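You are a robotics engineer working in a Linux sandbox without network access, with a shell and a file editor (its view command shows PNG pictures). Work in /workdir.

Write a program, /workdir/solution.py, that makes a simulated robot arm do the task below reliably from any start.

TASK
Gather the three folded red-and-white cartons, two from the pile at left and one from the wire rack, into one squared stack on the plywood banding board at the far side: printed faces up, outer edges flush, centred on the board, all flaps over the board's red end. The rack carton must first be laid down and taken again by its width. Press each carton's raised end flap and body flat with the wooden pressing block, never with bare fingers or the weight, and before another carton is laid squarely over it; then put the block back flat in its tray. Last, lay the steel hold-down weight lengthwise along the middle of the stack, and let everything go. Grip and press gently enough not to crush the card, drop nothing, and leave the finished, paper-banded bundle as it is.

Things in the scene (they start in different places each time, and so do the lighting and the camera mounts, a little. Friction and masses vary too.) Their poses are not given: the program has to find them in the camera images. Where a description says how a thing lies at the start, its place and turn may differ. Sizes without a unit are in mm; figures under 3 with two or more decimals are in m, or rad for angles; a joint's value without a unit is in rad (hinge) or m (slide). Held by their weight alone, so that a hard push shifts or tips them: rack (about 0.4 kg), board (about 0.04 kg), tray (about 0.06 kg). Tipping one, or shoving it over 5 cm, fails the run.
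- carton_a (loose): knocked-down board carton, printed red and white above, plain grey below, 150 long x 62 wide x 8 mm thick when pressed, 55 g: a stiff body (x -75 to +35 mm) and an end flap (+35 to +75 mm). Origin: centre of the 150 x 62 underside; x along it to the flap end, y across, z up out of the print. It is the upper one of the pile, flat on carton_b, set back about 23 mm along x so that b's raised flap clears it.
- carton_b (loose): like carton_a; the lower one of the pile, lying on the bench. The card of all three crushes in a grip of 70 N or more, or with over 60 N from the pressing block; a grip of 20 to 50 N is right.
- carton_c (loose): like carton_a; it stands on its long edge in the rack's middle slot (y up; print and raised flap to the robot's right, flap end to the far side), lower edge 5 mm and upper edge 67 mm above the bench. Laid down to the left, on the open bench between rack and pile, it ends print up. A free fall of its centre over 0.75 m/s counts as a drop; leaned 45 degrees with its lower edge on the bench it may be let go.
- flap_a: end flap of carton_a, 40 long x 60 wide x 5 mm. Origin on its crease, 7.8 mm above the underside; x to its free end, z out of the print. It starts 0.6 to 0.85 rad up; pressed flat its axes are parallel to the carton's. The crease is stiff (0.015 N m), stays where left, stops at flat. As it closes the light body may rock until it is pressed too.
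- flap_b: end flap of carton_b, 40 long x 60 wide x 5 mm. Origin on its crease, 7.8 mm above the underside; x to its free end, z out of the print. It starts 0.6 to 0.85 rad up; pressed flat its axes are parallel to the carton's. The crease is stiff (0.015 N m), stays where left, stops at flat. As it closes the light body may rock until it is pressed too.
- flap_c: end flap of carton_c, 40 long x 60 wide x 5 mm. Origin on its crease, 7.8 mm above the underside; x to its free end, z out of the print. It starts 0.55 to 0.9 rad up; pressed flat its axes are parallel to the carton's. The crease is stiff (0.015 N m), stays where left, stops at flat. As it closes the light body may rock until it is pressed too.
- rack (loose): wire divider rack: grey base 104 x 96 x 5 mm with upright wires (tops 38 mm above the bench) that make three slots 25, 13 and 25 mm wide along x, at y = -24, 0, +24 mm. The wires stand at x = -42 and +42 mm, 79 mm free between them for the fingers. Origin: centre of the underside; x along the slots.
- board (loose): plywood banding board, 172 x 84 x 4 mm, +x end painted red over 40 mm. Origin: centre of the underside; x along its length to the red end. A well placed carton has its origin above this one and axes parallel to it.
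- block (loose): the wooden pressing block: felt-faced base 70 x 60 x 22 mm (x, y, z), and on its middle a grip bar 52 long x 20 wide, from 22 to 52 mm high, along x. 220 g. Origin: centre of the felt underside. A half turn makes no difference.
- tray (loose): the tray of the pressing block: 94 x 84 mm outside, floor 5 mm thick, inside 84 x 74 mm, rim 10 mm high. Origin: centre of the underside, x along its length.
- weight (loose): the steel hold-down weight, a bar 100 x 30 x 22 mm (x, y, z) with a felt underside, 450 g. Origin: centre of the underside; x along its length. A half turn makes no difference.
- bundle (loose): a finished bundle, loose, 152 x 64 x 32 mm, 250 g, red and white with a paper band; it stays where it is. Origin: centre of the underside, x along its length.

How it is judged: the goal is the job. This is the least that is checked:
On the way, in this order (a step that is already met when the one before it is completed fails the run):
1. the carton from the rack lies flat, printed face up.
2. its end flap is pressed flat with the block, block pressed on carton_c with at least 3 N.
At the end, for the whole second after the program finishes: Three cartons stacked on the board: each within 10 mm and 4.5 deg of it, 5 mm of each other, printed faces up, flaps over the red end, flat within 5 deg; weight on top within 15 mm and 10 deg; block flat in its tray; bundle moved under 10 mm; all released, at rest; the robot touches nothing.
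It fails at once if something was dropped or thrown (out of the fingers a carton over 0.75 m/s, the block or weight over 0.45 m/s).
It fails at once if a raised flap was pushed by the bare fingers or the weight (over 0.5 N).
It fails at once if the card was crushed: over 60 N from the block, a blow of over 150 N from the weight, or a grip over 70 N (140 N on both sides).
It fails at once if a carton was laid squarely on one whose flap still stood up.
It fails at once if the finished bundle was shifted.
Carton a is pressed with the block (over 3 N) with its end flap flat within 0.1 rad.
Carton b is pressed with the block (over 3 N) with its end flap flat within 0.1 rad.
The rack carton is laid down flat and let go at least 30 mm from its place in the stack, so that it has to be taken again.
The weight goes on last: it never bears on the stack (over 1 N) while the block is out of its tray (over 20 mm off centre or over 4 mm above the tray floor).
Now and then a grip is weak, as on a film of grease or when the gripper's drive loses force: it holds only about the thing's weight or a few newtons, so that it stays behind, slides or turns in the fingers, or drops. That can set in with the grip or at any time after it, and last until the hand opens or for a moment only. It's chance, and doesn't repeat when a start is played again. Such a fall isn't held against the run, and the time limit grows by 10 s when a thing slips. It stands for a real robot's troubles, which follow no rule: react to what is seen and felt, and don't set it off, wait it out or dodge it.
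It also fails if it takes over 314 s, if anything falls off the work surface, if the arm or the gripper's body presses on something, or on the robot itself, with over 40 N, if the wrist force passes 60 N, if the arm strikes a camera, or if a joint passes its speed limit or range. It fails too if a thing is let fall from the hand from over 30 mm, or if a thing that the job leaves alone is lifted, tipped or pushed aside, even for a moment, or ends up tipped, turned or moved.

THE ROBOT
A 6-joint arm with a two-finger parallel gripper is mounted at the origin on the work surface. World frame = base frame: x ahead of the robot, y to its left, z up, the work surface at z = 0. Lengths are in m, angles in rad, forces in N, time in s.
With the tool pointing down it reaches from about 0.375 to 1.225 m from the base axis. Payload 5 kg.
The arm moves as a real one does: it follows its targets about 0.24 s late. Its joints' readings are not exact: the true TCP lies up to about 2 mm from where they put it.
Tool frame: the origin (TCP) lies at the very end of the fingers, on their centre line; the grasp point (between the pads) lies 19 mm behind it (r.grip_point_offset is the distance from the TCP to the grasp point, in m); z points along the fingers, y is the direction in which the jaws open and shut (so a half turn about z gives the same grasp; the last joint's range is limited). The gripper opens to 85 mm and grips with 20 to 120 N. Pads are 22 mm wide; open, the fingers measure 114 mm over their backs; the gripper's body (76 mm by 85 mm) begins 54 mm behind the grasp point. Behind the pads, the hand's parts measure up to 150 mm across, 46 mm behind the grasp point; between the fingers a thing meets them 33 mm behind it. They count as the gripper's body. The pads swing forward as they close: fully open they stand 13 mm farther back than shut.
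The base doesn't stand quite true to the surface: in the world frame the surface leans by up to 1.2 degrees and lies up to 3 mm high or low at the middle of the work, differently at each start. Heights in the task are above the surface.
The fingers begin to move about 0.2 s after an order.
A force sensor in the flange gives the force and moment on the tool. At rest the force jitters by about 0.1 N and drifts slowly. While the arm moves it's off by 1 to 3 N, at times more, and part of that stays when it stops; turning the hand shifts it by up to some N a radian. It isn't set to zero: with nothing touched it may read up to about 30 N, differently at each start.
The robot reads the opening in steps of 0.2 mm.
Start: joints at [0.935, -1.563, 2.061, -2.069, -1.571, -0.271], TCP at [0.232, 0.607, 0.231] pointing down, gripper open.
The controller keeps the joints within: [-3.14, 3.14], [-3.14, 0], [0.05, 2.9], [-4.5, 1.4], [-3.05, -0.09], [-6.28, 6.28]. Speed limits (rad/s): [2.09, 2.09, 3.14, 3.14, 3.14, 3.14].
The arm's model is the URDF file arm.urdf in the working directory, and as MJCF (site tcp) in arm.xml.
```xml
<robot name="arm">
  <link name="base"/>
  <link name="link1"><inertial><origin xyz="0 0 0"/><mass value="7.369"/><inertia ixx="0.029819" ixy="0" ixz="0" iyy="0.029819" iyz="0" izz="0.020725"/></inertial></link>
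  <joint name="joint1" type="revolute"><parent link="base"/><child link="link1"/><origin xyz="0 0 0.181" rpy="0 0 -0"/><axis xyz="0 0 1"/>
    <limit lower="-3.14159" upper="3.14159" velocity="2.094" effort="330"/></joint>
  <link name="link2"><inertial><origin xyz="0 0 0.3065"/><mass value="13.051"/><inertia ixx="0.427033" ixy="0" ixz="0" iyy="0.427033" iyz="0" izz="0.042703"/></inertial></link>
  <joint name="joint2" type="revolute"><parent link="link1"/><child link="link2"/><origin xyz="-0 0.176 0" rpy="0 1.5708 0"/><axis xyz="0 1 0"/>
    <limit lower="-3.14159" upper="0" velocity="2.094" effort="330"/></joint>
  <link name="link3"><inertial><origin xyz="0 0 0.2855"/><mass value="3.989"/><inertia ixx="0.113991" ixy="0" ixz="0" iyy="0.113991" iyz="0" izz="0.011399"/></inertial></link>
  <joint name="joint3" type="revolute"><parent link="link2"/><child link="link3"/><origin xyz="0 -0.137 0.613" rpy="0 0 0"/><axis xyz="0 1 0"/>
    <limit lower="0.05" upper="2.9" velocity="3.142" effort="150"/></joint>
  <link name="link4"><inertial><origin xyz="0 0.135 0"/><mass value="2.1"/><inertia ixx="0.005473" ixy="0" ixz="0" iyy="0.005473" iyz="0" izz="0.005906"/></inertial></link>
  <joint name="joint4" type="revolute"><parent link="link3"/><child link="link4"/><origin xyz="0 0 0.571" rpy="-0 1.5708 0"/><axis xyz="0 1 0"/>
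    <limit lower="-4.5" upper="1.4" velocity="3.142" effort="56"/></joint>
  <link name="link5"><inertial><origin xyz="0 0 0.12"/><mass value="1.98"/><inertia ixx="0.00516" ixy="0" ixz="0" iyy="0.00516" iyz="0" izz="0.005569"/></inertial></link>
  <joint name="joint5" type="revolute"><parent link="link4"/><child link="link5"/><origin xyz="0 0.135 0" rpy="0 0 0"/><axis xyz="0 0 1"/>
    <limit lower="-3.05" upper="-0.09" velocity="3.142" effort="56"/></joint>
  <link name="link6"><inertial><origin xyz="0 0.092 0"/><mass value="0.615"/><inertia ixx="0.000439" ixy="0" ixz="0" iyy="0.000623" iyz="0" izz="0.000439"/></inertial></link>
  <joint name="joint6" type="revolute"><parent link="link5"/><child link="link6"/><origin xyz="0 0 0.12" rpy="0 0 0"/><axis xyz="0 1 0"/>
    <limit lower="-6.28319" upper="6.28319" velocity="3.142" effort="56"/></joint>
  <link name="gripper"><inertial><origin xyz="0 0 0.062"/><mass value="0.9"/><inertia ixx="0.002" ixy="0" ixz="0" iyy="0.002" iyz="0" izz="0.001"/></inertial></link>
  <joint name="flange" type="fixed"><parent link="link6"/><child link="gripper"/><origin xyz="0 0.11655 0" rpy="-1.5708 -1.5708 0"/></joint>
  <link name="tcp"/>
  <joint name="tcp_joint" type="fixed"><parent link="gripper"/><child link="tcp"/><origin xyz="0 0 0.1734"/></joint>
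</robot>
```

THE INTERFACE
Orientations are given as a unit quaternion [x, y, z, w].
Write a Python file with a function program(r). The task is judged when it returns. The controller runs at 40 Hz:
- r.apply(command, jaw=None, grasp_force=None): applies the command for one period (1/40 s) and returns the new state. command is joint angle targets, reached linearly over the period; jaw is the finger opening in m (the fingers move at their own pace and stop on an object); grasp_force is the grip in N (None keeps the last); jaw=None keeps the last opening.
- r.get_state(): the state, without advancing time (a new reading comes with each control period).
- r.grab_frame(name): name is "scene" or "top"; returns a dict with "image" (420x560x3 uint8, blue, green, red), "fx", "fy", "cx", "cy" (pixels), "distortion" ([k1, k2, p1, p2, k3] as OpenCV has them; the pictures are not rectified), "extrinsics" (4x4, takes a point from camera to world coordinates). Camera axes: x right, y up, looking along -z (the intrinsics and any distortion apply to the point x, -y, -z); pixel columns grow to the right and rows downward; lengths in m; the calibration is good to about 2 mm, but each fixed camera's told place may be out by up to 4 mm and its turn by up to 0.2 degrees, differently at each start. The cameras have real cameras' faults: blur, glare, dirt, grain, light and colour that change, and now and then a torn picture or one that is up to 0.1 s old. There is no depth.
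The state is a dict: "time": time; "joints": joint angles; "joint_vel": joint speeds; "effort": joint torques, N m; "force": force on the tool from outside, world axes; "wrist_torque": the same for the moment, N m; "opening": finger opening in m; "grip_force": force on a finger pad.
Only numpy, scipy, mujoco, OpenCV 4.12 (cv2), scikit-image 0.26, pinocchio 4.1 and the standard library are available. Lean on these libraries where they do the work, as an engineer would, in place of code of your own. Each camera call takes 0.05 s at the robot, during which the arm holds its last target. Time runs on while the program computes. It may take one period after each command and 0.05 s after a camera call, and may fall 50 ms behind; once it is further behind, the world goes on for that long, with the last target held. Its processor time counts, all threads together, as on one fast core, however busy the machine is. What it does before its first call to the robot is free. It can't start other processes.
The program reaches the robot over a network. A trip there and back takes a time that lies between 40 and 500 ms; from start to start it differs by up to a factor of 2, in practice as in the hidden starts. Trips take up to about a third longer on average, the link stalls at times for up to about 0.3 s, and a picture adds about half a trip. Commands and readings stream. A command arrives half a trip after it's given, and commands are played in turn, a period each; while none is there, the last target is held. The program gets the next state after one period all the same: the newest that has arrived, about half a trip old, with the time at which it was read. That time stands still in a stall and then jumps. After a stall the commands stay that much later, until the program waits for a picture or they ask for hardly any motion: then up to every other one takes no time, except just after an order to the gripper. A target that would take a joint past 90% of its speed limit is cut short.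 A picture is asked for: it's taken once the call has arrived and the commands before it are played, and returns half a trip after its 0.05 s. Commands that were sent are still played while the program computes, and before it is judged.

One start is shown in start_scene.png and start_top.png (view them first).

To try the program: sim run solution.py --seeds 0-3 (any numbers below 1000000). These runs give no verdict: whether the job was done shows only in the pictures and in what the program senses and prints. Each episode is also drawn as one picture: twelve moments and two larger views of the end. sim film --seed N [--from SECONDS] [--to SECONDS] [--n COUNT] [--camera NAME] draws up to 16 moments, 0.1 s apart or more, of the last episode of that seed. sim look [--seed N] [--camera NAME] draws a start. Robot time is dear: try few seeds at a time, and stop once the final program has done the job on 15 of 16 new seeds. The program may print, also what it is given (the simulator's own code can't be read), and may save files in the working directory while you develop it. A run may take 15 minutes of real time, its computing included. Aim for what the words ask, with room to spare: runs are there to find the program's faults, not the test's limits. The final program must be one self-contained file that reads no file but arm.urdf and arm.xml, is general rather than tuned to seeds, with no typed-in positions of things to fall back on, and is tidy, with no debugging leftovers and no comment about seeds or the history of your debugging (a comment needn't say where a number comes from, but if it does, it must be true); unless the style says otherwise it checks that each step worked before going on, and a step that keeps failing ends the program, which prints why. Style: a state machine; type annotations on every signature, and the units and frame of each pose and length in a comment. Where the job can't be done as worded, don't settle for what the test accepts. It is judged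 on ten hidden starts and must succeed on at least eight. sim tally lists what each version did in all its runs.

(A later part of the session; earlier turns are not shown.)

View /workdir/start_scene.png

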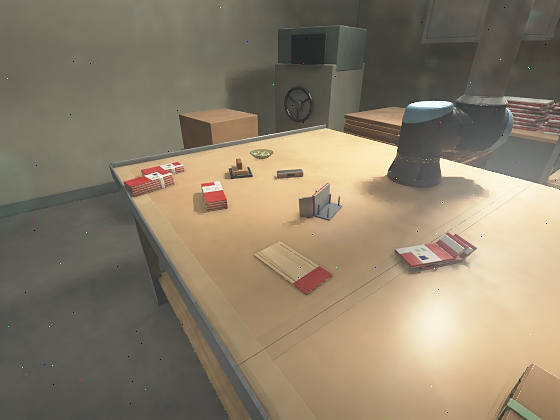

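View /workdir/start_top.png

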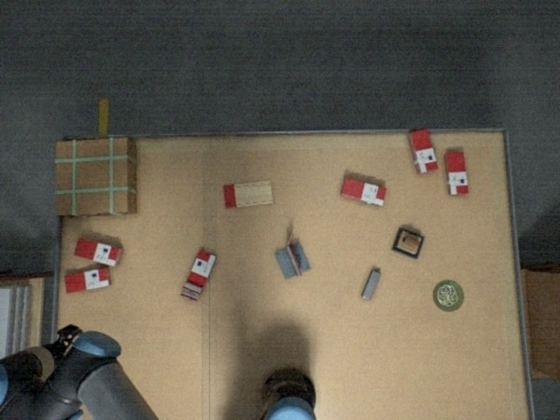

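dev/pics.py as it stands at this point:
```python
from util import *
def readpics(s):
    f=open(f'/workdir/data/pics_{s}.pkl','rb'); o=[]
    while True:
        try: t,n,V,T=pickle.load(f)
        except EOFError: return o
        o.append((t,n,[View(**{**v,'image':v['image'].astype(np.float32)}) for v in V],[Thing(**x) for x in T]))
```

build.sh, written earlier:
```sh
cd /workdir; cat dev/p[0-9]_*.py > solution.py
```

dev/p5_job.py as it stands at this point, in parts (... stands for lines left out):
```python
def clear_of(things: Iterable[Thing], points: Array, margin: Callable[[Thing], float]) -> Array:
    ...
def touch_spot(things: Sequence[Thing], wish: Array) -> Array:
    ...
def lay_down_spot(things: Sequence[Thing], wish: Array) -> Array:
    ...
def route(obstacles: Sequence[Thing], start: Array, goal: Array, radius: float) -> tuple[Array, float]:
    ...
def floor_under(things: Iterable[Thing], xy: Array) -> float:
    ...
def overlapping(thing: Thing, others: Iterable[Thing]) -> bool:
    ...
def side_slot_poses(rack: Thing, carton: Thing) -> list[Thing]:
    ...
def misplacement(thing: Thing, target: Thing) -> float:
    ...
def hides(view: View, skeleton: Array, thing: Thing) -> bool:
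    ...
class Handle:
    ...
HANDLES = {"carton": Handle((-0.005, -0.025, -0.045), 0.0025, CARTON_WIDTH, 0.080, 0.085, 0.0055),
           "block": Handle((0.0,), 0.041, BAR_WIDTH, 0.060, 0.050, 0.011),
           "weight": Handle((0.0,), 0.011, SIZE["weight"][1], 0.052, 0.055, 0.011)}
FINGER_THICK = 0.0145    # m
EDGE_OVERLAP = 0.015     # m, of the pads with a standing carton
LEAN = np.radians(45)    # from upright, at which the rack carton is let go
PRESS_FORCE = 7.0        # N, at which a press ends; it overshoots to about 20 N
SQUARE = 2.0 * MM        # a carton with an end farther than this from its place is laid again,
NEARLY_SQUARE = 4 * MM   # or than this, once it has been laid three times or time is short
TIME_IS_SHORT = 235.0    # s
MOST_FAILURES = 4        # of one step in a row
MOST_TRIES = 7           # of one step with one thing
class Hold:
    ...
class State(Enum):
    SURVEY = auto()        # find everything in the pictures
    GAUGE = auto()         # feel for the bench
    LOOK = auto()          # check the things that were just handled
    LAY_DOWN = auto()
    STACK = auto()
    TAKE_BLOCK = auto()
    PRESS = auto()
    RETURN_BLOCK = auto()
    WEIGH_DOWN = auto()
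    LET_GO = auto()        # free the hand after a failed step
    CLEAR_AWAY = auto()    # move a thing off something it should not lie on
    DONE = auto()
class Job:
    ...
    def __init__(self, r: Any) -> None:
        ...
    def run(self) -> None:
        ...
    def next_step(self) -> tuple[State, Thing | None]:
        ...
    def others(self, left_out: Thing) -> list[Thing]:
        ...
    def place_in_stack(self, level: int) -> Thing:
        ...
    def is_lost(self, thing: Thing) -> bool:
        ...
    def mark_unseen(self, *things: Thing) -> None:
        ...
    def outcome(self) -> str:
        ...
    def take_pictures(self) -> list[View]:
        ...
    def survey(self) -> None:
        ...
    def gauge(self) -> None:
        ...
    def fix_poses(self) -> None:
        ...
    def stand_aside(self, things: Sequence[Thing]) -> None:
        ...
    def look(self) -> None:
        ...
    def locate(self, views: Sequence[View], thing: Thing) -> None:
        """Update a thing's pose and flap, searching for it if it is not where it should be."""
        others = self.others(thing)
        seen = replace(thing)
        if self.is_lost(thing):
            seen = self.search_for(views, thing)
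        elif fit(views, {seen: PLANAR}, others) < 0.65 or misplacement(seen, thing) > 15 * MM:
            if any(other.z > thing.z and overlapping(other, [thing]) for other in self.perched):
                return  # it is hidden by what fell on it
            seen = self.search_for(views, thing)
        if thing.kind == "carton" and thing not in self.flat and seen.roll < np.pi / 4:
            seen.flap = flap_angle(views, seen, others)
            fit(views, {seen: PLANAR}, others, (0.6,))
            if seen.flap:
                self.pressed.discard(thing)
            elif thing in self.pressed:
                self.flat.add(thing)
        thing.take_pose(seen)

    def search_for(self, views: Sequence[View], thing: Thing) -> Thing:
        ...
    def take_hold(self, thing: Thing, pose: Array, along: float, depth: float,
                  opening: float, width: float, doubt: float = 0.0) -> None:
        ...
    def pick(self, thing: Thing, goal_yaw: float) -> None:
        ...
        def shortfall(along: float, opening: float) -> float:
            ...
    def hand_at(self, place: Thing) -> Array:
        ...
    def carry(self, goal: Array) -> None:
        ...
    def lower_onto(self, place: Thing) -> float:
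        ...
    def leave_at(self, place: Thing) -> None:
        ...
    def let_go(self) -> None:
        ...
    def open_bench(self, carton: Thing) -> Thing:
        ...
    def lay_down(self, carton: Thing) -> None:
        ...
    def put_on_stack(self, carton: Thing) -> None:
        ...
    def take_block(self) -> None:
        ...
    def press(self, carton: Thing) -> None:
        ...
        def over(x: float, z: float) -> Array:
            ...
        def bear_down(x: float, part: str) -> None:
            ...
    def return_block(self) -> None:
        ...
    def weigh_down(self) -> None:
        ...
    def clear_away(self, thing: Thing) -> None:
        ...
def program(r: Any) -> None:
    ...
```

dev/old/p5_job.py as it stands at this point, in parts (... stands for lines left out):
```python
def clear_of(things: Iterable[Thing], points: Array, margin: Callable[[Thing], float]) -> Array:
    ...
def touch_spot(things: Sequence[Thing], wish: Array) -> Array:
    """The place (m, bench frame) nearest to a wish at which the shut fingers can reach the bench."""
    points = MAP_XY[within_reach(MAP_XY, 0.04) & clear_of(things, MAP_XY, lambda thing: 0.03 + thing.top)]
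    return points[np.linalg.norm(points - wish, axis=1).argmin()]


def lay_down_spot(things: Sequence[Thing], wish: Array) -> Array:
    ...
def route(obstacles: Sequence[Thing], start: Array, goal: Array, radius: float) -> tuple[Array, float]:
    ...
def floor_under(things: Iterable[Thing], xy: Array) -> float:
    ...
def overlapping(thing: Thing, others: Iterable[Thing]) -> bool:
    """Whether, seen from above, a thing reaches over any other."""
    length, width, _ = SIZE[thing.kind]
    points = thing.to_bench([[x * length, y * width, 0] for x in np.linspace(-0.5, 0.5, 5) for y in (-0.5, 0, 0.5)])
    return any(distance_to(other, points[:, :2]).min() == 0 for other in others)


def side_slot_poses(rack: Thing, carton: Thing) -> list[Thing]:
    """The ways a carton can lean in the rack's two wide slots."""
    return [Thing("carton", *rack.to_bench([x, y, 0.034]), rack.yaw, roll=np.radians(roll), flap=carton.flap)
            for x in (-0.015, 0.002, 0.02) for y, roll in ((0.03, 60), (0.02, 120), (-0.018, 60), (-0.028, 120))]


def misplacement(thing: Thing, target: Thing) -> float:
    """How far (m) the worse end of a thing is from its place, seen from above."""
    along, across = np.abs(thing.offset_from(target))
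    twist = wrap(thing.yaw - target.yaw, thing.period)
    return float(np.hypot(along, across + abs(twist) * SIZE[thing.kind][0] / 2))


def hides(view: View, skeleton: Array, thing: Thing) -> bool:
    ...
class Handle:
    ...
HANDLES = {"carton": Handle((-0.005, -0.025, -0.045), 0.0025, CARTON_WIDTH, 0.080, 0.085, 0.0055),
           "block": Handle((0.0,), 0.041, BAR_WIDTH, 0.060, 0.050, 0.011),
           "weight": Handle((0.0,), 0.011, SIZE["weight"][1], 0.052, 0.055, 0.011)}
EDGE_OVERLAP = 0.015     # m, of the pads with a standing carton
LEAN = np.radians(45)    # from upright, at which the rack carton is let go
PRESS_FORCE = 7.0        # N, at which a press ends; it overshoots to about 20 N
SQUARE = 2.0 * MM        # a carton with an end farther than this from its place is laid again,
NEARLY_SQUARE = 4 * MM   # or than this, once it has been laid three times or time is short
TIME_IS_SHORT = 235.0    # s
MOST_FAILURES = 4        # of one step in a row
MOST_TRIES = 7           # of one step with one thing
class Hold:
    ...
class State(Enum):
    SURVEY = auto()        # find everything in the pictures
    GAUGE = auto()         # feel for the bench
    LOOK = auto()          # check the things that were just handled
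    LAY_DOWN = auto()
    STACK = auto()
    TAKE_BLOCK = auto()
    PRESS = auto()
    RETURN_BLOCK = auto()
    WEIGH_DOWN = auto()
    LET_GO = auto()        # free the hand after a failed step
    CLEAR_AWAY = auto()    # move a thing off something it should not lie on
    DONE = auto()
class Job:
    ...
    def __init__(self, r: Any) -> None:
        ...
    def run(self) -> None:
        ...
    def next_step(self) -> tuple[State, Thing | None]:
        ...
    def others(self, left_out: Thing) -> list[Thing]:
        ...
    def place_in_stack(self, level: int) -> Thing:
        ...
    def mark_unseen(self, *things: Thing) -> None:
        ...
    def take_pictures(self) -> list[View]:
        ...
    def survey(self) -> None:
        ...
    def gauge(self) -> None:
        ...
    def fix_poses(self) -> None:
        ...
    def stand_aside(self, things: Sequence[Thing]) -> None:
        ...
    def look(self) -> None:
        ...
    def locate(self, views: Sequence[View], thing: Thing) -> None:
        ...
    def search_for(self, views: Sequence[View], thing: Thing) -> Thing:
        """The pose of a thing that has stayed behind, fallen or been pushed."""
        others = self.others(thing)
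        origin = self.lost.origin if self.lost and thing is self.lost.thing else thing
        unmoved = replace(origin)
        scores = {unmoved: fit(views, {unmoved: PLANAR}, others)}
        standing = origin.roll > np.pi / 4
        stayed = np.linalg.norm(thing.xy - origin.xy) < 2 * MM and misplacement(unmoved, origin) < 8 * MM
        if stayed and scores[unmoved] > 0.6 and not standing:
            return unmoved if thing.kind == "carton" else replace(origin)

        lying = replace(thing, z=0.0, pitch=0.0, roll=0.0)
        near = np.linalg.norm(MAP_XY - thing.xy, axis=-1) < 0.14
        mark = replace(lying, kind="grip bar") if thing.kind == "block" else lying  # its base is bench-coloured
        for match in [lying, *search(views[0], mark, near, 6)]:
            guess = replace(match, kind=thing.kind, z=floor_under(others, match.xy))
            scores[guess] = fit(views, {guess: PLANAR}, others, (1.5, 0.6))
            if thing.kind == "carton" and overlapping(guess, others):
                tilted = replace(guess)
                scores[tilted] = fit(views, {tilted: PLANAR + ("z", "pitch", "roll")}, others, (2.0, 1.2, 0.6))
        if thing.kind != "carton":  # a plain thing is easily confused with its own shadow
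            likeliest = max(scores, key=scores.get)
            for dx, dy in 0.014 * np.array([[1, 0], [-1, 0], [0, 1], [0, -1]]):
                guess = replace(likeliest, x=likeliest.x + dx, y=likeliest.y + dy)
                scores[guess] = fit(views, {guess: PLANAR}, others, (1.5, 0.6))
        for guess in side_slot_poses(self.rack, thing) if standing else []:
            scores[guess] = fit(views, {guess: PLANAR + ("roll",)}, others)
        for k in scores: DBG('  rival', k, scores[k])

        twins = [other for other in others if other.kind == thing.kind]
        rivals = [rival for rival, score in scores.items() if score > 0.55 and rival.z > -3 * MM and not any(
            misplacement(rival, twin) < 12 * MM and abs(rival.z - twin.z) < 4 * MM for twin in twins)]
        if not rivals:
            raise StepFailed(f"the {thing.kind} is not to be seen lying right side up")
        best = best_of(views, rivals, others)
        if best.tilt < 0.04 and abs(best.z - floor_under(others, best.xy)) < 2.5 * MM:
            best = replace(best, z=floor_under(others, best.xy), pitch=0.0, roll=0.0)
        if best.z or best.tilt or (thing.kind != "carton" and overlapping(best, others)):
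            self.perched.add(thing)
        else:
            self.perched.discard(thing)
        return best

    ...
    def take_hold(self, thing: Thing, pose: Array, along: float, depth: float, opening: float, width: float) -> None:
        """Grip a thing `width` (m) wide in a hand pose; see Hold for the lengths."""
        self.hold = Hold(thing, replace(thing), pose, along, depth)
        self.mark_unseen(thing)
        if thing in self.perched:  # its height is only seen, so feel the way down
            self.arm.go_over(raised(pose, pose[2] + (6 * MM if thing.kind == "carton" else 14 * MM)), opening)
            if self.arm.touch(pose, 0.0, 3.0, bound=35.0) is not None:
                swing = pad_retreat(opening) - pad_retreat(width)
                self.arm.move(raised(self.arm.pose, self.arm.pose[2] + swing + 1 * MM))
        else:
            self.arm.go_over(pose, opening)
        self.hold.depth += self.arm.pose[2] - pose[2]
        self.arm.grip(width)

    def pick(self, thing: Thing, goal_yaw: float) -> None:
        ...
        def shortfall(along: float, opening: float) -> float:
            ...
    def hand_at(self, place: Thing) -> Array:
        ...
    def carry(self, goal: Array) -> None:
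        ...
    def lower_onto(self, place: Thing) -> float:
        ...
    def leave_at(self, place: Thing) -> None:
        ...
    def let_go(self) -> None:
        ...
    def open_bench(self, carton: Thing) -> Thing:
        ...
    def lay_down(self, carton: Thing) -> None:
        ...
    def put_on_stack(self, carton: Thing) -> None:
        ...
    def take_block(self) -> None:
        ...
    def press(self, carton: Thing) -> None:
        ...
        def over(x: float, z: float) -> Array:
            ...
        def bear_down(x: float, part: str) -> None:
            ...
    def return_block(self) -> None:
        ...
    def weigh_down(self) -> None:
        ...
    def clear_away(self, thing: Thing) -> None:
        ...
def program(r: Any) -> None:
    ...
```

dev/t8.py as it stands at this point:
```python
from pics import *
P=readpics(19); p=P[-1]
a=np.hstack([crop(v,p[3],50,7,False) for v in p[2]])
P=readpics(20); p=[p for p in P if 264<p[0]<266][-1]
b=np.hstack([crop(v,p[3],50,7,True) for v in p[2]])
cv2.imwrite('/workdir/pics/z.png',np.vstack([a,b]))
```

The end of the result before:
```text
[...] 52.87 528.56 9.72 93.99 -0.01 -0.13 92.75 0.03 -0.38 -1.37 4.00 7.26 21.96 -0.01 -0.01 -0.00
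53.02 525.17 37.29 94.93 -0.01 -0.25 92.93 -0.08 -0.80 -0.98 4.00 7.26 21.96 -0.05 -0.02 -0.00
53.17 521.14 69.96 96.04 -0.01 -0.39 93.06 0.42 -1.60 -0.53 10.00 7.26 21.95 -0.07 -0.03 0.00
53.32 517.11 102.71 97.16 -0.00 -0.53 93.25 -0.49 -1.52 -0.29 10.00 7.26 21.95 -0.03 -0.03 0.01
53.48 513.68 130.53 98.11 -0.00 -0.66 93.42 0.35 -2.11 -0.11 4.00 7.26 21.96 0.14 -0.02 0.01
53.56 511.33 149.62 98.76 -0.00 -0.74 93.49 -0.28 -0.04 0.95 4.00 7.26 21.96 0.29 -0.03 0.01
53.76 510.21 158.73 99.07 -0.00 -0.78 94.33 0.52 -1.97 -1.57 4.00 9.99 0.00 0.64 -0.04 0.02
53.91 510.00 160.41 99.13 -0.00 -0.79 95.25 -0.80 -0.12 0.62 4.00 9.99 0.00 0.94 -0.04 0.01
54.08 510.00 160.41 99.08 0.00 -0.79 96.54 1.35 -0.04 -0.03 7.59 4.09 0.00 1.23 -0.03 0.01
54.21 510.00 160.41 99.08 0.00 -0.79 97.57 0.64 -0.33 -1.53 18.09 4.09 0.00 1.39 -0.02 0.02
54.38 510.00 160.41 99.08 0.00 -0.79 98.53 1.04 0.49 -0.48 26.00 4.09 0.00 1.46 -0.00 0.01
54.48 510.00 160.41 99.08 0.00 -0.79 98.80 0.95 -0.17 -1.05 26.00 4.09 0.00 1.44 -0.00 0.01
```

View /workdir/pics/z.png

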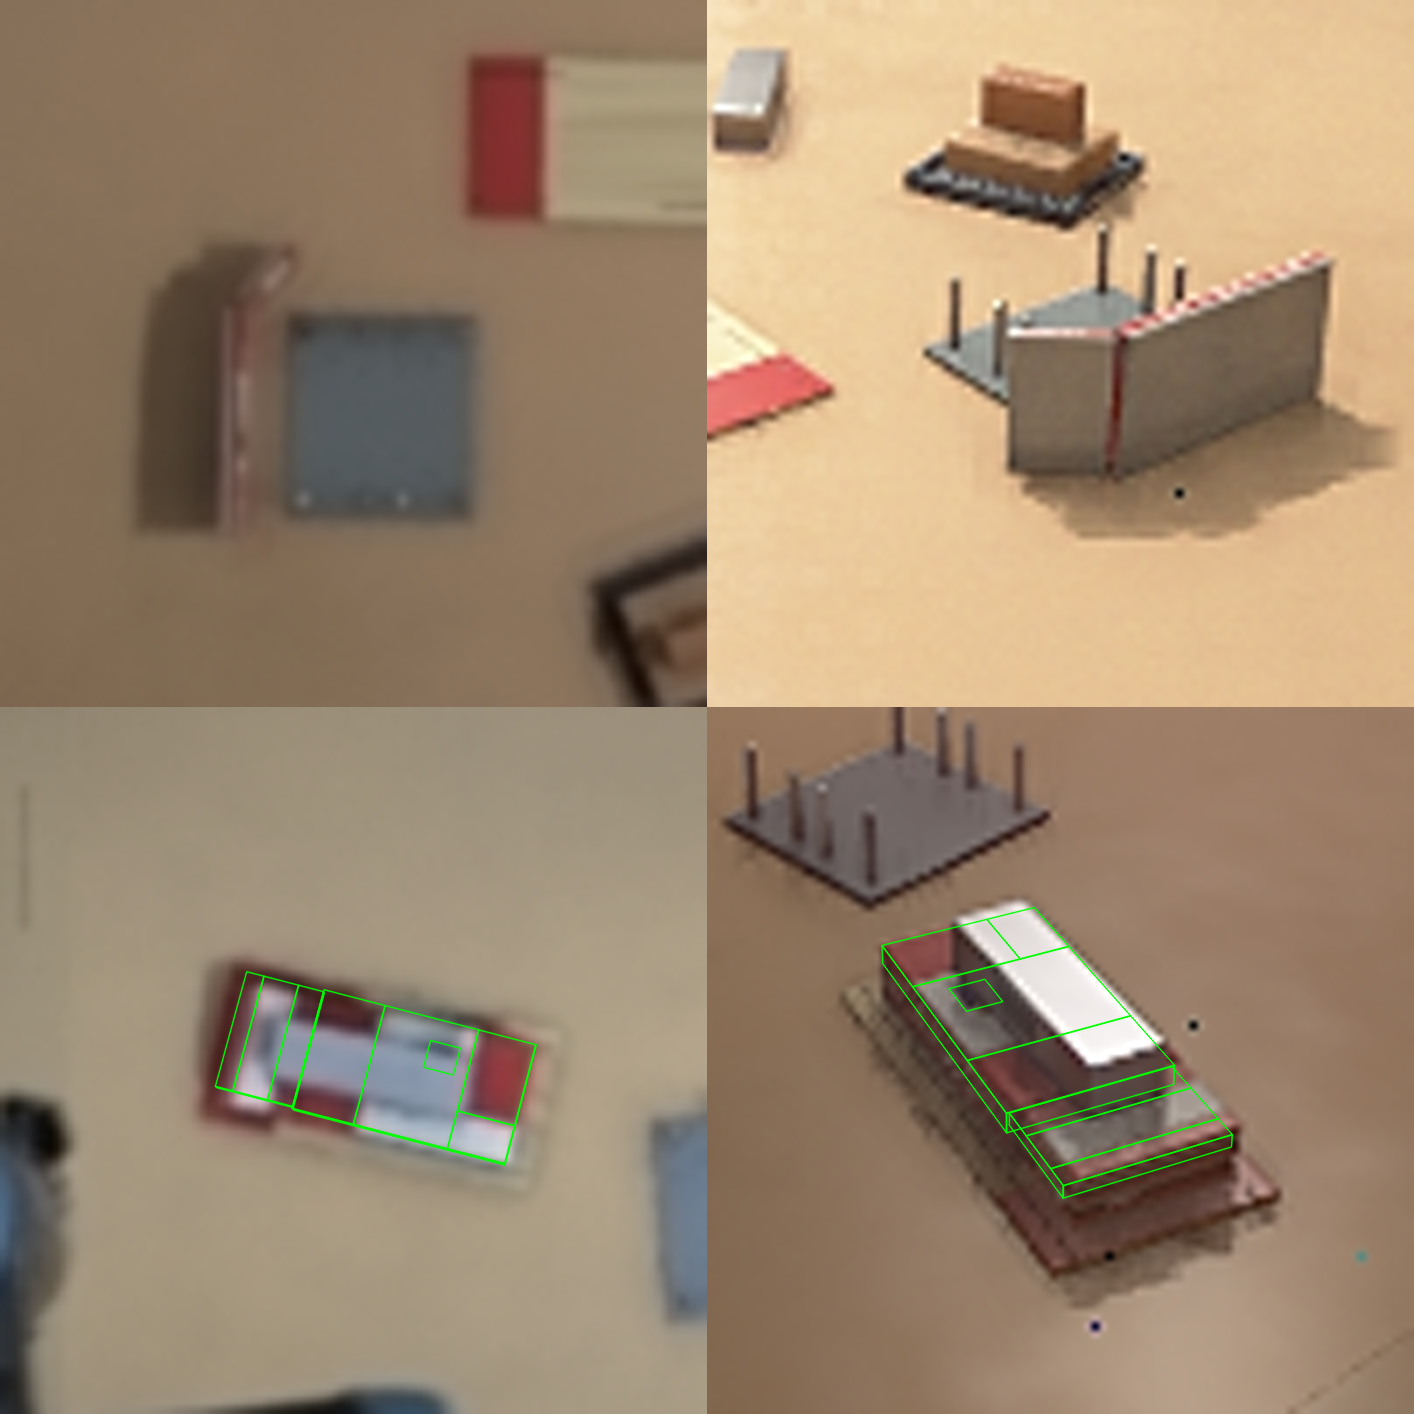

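```bash
cd /workdir/dev; python - <<'E'
p='p5_job.py'; s=open(p).read()
def rep(a,b):
    global s
    assert s.count(a)==1,a
    s=s.replace(a,b)
rep('''        elif fit(views, {seen: PLANAR}, others) < 0.65 or misplacement(seen, thing) > 15 * MM:
            if any(other.z > thing.z and overlapping(other, [thing]) for other in self.perched):
                return  # it is hidden by what fell on it
            seen = self.search_for(views, thing)
''','''        else:
            found = fit(views, {seen: PLANAR}, others) > 0.65 and misplacement(seen, thing) < 15 * MM
            covered = any(other.z > thing.z and overlapping(other, [thing]) for other in others)
            if covered and (not found or (misplacement(seen, thing) < 9 * MM and not self.lost)):
                return  # partly hidden and shaded, it is seen less well than it was before
            if not found:
                seen = self.search_for(views, thing)
''')
rep('''def side_slot_poses(rack: Thing, carton: Thing) -> list[Thing]:
    """The ways a carton can lean in the rack's two wide slots."""
    return [Thing("carton", *rack.to_bench([x, y, 0.034]), rack.yaw, roll=np.radians(roll), flap=carton.flap)
            for x in (-0.015, 0.002, 0.02) for y, roll in ((0.03, 60), (0.02, 120), (-0.018, 60), (-0.028, 120))]
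''','''def standing_poses(rack: Thing, carton: Thing, start: Array) -> list[Thing]:
    """The ways in which a carton that fell on its way from `start` (m, bench frame) can stay on
    edge: leaning in one of the rack's wide slots, or propped up by its flap on the bench."""
    leaning = [Thing("carton", *rack.to_bench([x, y, 0.034]), rack.yaw, roll=np.radians(roll), flap=carton.flap)
               for x in (-0.015, 0.002, 0.02) for y, roll in ((0.03, 60), (0.02, 120), (-0.018, 60), (-0.028, 120))]
    way = np.linspace(start, carton.xy, 2 + int(np.linalg.norm(carton.xy - start) / 0.015))
    return leaning + [Thing("carton", *xy, CARTON_WIDTH / 2, carton.yaw, roll=np.pi / 2, flap=carton.flap)
                      for xy in way if distance_to(rack, xy) > 0]
''')
rep('''        for guess in side_slot_poses(self.rack, thing) if standing else []:
            scores[guess] = fit(views, {guess: PLANAR + ("roll",)}, others)
''','''        for guess in standing_poses(self.rack, thing, origin.xy) if standing else []:
            scores[guess] = fit(views, {guess: PLANAR + ("roll",)}, others)
''')
rep('''        rivals = [rival for rival, score in scores.items() if score > 0.55 and rival.z > -3 * MM and not any(
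            misplacement(rival, twin) < 12 * MM and abs(rival.z - twin.z) < 4 * MM for twin in twins)]
''','''        rivals = [rival for rival, score in scores.items() if score > 0.55 and can_be_gripped(rival) and not any(
            misplacement(rival, twin) < 12 * MM and abs(rival.z - twin.z) < 4 * MM for twin in twins)]
''')
rep('''def misplacement(''','''def can_be_gripped(thing: Thing) -> bool:
    """Whether a pose is above the bench, and either roughly level or roughly on edge."""
    level = thing.tilt < 0.65
    on_edge = abs(thing.roll - np.pi / 2) < 0.65 and abs(thing.pitch) < 0.3 and thing.z > 0.02
    return thing.z > -3 * MM and (level or on_edge)


def misplacement(''')
rep('''is not to be seen lying right side up''','''is not to be seen in a pose in which it can be gripped''')
rep('''6 * MM if thing.kind == "carton" else 14 * MM''','''6 * MM if thing.kind == "carton" else 10 * MM''')
rep("self.arm.touch(pose, 0.0, 3.0, bound=35.0)","self.arm.touch(pose, 0.0, 3.0)")
rep('''    """The place (m, bench frame) nearest to a wish at which the shut fingers can reach the bench."""
    points = MAP_XY[within_reach(MAP_XY, 0.04) &''','''    """The place (m, bench frame) nearest to a wish at which the shut fingers can reach the bench.

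    It keeps well away from the base, near which the arm is so stiff that feeling takes long."""
    points = MAP_XY[within_reach(MAP_XY, 0.15) &''')
open(p,'w').write(s)
E
sh build.sh; cat > t8.py <<'E'
from pics import *
P=readpics(19); p=P[-1]
T=P[0][3]; J=Job.__new__(Job); J.things=[replace(t) for t in T]; J.rack=J.things[4]; J.perched=set(); J.flat=set(); J.pressed=set()
c=J.things[5]
J.lost=Hold(c,replace(c),None,0,0); c.x,c.y=.511,.15; t=time.time()
J.locate(p[2],c); print(c,time.time()-t)
cv2.imwrite('/workdir/pics/z.png',np.hstack([crop(v,[c],50,7,True) for v in p[2]]))
E
python t8.py; cat grips.py; python grips.py 0 1 2 4 5 6 7 8 9 10 11 12 13 14 15 16 17 18 20 | tail -60
```

View /workdir/pics/z.png

```text
Thing(kind='carton', x=np.float64(0.5482733979306319), y=np.float64(0.07132028264229671), z=0.031, yaw=np.float64(-0.008553731241384139), pitch=0.0, roll=np.float64(2.0145852743265125), flap=0.73) 4.045713901519775
import numpy as np,sys
for s in sys.argv[1:]:
    L=np.loadtxt(f'/workdir/data/log_{s}.txt'); t,jaw,op,g=L[:,0],L[:,10]*1e3,L[:,11]*1e3,L[:,12]
    m=np.isin(np.round(jaw,1),(4,58,16,26)); i=0; o=[]
    while i<len(t):
        if m[i]:
            j=i
            while j<len(t) and m[j]: j+=1
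            if j-i>12:
                f=np.flatnonzero(g[i:j]>15); k=i+(f[0] if len(f) else 0); w=np.flatnonzero(g[k:j]<15)
                o.append(f'[{jaw[i]:.0f} t{t[k]:.0f} {t[j-1]-t[k]:.0f}s o{np.median(op[k:j]):.1f} g{np.median(g[k:j]):.0f}/{g[k:j].max():.0f}'+(f' WEAK +{t[k+w[0]]-t[k]:.2f} n{len(w)}' if len(w) else '')+']')
            i=j
        i+=1
    print(s,*o)
0 [4 t46 1s o7.9 g2/23 WEAK +0.25 n41] [4 t57 8s o7.3 g23/24] [58 t75 11s o60.8 g25/26] [16 t95 46s o19.5 g22/25] [58 t151 5s o60.8 g24/24] [58 t165 10s o60.8 g24/25] [58 t183 7s o60.8 g24/24] [26 t200 9s o29.5 g22/23]
1 [4 t39 9s o7.3 g23/24] [58 t57 7s o60.8 g24/24] [16 t73 45s o19.5 g22/25] [58 t127 3s o60.8 g24/24] [58 t139 1s o61.7 g2/26 WEAK +0.25 n19] [58 t149 6s o60.8 g24/24] [58 t163 6s o60.8 g24/24] [26 t178 8s o29.5 g22/22]
2 [4 t43 9s o7.3 g23/24] [58 t62 8s o60.8 g24/24] [16 t79 41s o19.5 g23/25] [58 t129 3s o60.8 g24/24] [58 t141 7s o60.8 g24/24] [58 t157 7s o60.8 g24/24] [26 t173 6s o29.5 g22/23]
4 [4 t39 8s o7.3 g23/23] [58 t57 8s o60.8 g24/24] [16 t74 43s o19.5 g22/25] [58 t129 1s o62.0 g2/25 WEAK +0.26 n22] [58 t139 7s o60.8 g24/24] [58 t155 5s o60.8 g24/24] [26 t170 7s o29.5 g22/23]
5 [4 t48 9s o7.3 g23/23] [58 t68 8s o60.8 g24/24] [16 t84 44s o19.5 g22/25] [58 t137 3s o60.8 g24/24] [58 t150 8s o60.8 g24/24] [58 t167 5s o60.8 g24/24] [26 t182 9s o29.5 g22/23]
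6 [4 t40 8s o7.3 g22/23] [58 t58 8s o60.8 g24/24] [16 t74 43s o19.5 g22/25] [58 t126 4s o60.8 g24/24] [58 t140 8s o60.8 g24/24] [58 t157 7s o60.8 g24/24] [26 t173 9s o29.5 g22/23]
7 [4 t39 8s o7.3 g23/23] [58 t57 9s o60.8 g24/24] [16 t74 41s o19.5 g22/25] [58 t126 8s o60.8 g24/24] [58 t141 7s o60.8 g24/24] [26 t157 1s o29.5 g22/22 WEAK +0.77 n1] [26 t167 7s o29.5 g22/23]
8 [4 t42 8s o7.3 g23/23] [58 t61 7s o60.8 g24/24] [16 t77 42s o19.5 g22/26] [16 t129 3s o20.4 g20/21] [58 t141 4s o60.8 g24/24] [58 t154 8s o60.8 g24/24] [58 t171 7s o60.8 g24/24] [26 t186 10s o29.5 g22/22]
9 [4 t36 2s o7.3 g23/23] [4 t38 1s o9.8 g0/23 WEAK +0.13 n17] [26 t39 2s o26.1 g0/0 WEAK +0.00 n90] [4 t52 8s o7.3 g22/23] [58 t71 9s o60.8 g24/24] [16 t89 1s o19.5 g13/22 WEAK +0.30 n22] [16 t98 57s o19.3 g22/24] [58 t165 1s o61.7 g4/25 WEAK +0.25 n19] [58 t177 5s o60.8 g24/24] [58 t191 9s o60.8 g24/24] [58 t209 8s o60.8 g24/24] [26 t226 6s o29.3 g22/23] [26 t232 1s o29.3 g3/22 WEAK +0.33 n16] [26 t246 6s o29.5 g22/22]
10 [4 t42 2s o7.3 g22/22] [4 t44 1s o9.3 g0/22 WEAK +0.17 n16] [26 t45 3s o26.1 g0/0 WEAK +0.00 n108] [58 t54 7s o60.8 g24/24] [16 t69 45s o19.5 g22/25] [58 t125 3s o60.8 g24/24] [58 t137 3s o60.8 g24/24] [58 t140 1s o63.8 g0/24 WEAK +0.18 n16] [58 t151 4s o60.2 g24/24] [58 t164 8s o59.9 g24/24] [26 t180 8s o29.5 g22/24]
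11 [4 t50 9s o7.3 g23/23] [58 t70 12s o60.8 g24/24] [16 t91 25s o19.3 g22/24] [16 t117 1s o19.3 g3/22 WEAK +0.29 n15] [16 t141 49s o19.5 g21/23] [58 t201 5s o60.8 g24/24] [58 t206 1s o60.8 g0/24 WEAK +0.30 n15] [58 t222 5s o60.8 g24/24] [58 t237 8s o60.8 g24/24] [26 t253 11s o29.3 g22/23]
12 [4 t37 2s o7.3 g23/23] [4 t39 0s o10.0 g0/22 WEAK +0.13 n14] [26 t40 2s o26.1 g0/0 WEAK +0.00 n96] [4 t49 1s o7.9 g4/23 WEAK +0.21 n46] [26 t50 3s o26.1 g0/4 WEAK +0.00 n119] [4 t60 9s o7.3 g23/24] [58 t79 8s o60.8 g24/24] [16 t95 43s o19.5 g23/26] [58 t147 3s o60.8 g24/24] [58 t158 7s o60.8 g24/24] [58 t173 4s o61.5 g9/25 WEAK +0.26 n156] [58 t178 0s o62.9 g0/9 WEAK +0.00 n21] [58 t193 4s o60.2 g24/25] [26 t205 7s o29.5 g22/23]
13 [4 t44 9s o7.3 g21/21] [58 t64 8s o60.8 g24/24] [16 t82 1s o19.8 g9/23 WEAK +0.27 n27] [16 t92 57s o19.3 g22/24] [58 t159 6s o60.8 g24/25 WEAK +2.75 n4] [58 t174 8s o60.8 g24/24] [26 t191 4s o29.3 g22/23] [26 t196 1s o29.3 g22/22 WEAK +0.47 n16] [26 t211 2s o26.1 g0/0 WEAK +0.00 n65] [58 t224 4s o60.8 g24/24] [26 t241 2s o26.1 g0/0 WEAK +0.00 n65] [58 t254 4s o60.8 g24/24] [26 t271 2s o26.1 g0/0 WEAK +0.00 n65]
14 [4 t35 4s o7.3 g22/23] [4 t39 1s o7.5 g20/22 WEAK +0.15 n14] [58 t51 4s o60.8 g24/24] [58 t55 1s o64.0 g0/24 WEAK +0.18 n16] [58 t69 4s o60.8 g24/24] [16 t82 40s o19.3 g22/24] [16 t123 1s o20.3 g0/22 WEAK +0.22 n15] [16 t134 22s o19.3 g22/24] [58 t165 8s o60.8 g24/24] [58 t182 8s o60.8 g24/24] [58 t198 4s o60.8 g24/24] [26 t211 11s o29.3 g22/23]
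15 [4 t38 2s o7.3 g22/22] [4 t40 1s o9.2 g0/22 WEAK +0.17 n16] [26 t41 2s o26.1 g0/0 WEAK +0.00 n99] [4 t56 8s o7.3 g22/22] [58 t75 8s o60.8 g24/24] [16 t92 3s o19.3 g22/22] [16 t96 1s o22.0 g0/22 WEAK +0.17 n16] [16 t106 64s o20.0 g22/23] [58 t181 8s o60.8 g24/24] [58 t198 9s o60.8 g24/24] [26 t216 10s o29.3 g22/22]
16 [4 t33 13s o7.3 g23/23] [58 t56 2s o60.8 g24/24] [58 t58 1s o61.3 g0/24 WEAK +0.22 n15] [58 t77 7s o60.8 g24/24] [16 t94 68s o19.3 g21/24] [58 t173 4s o60.8 g24/24] [58 t186 7s o60.8 g24/24] [58 t202 9s o61.3 g16/26] [26 t221 1s o29.3 g22/23 WEAK +0.82 n2] [26 t232 5s o29.3 g22/22] [26 t237 1s o29.4 g0/22 WEAK +0.27 n15] [58 t250 3s o60.2 g24/33] [26 t266 2s o26.1 g0/0 WEAK +0.00 n65] [26 t281 2s o26.1 g0/0 WEAK +0.00 n65]
17 [4 t40 9s o7.3 g23/24] [58 t59 11s o60.8 g24/24] [16 t79 2s o19.3 g22/22] [16 t81 1s o20.5 g0/22 WEAK +0.23 n15] [16 t99 14s o19.5 g22/23] [16 t129 51s o19.5 g21/23] [58 t190 10s o60.8 g24/24] [58 t209 3s o60.8 g24/24] [58 t212 1s o60.8 g0/24 WEAK +0.32 n15] [58 t228 6s o60.8 g24/25] [26 t243 12s o29.3 g22/23]
18 [4 t50 12s o7.3 g23/24] [58 t74 2s o61.1 g19/25] [58 t76 1s o61.1 g0/19 WEAK +0.30 n16] [58 t94 1s o62.0 g3/25 WEAK +0.24 n27] [58 t110 11s o60.8 g24/24] [16 t130 2s o19.3 g22/22] [16 t132 1s o19.3 g0/22 WEAK +0.32 n17] [16 t157 1s o19.3 g22/23 WEAK +1.06 n3] [16 t183 71s o19.3 g22/24] [58 t266 5s o60.8 g24/24] [58 t281 10s o60.8 g24/24] [58 t301 9s o60.8 g24/24] [26 t319 12s o29.3 g22/23]
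20 [4 t38 11s o7.3 g22/24] [58 t61 2s o60.8 g24/24] [58 t63 1s o60.8 g0/24 WEAK +0.33 n16] [58 t80 1s o60.8 g23/24 WEAK +0.50 n15] [58 t96 7s o60.6 g24/25] [16 t112 54s o19.3 g22/24] [16 t166 1s o19.3 g0/22 WEAK +0.33 n15] [16 t186 7s o20.0 g21/21] [58 t204 5s o60.8 g24/24] [58 t218 8s o60.8 g24/24] [58 t236 6s o60.8 g24/24] [26 t253 10s o29.3 g22/23] [26 t271 12s o29.3 g22/23] [58 t293 1s o62.0 g2/25 WEAK +0.26 n26] [58 t303 5s o60.8 g24/24] [26 t319 10s o29.5 g22/22]
```

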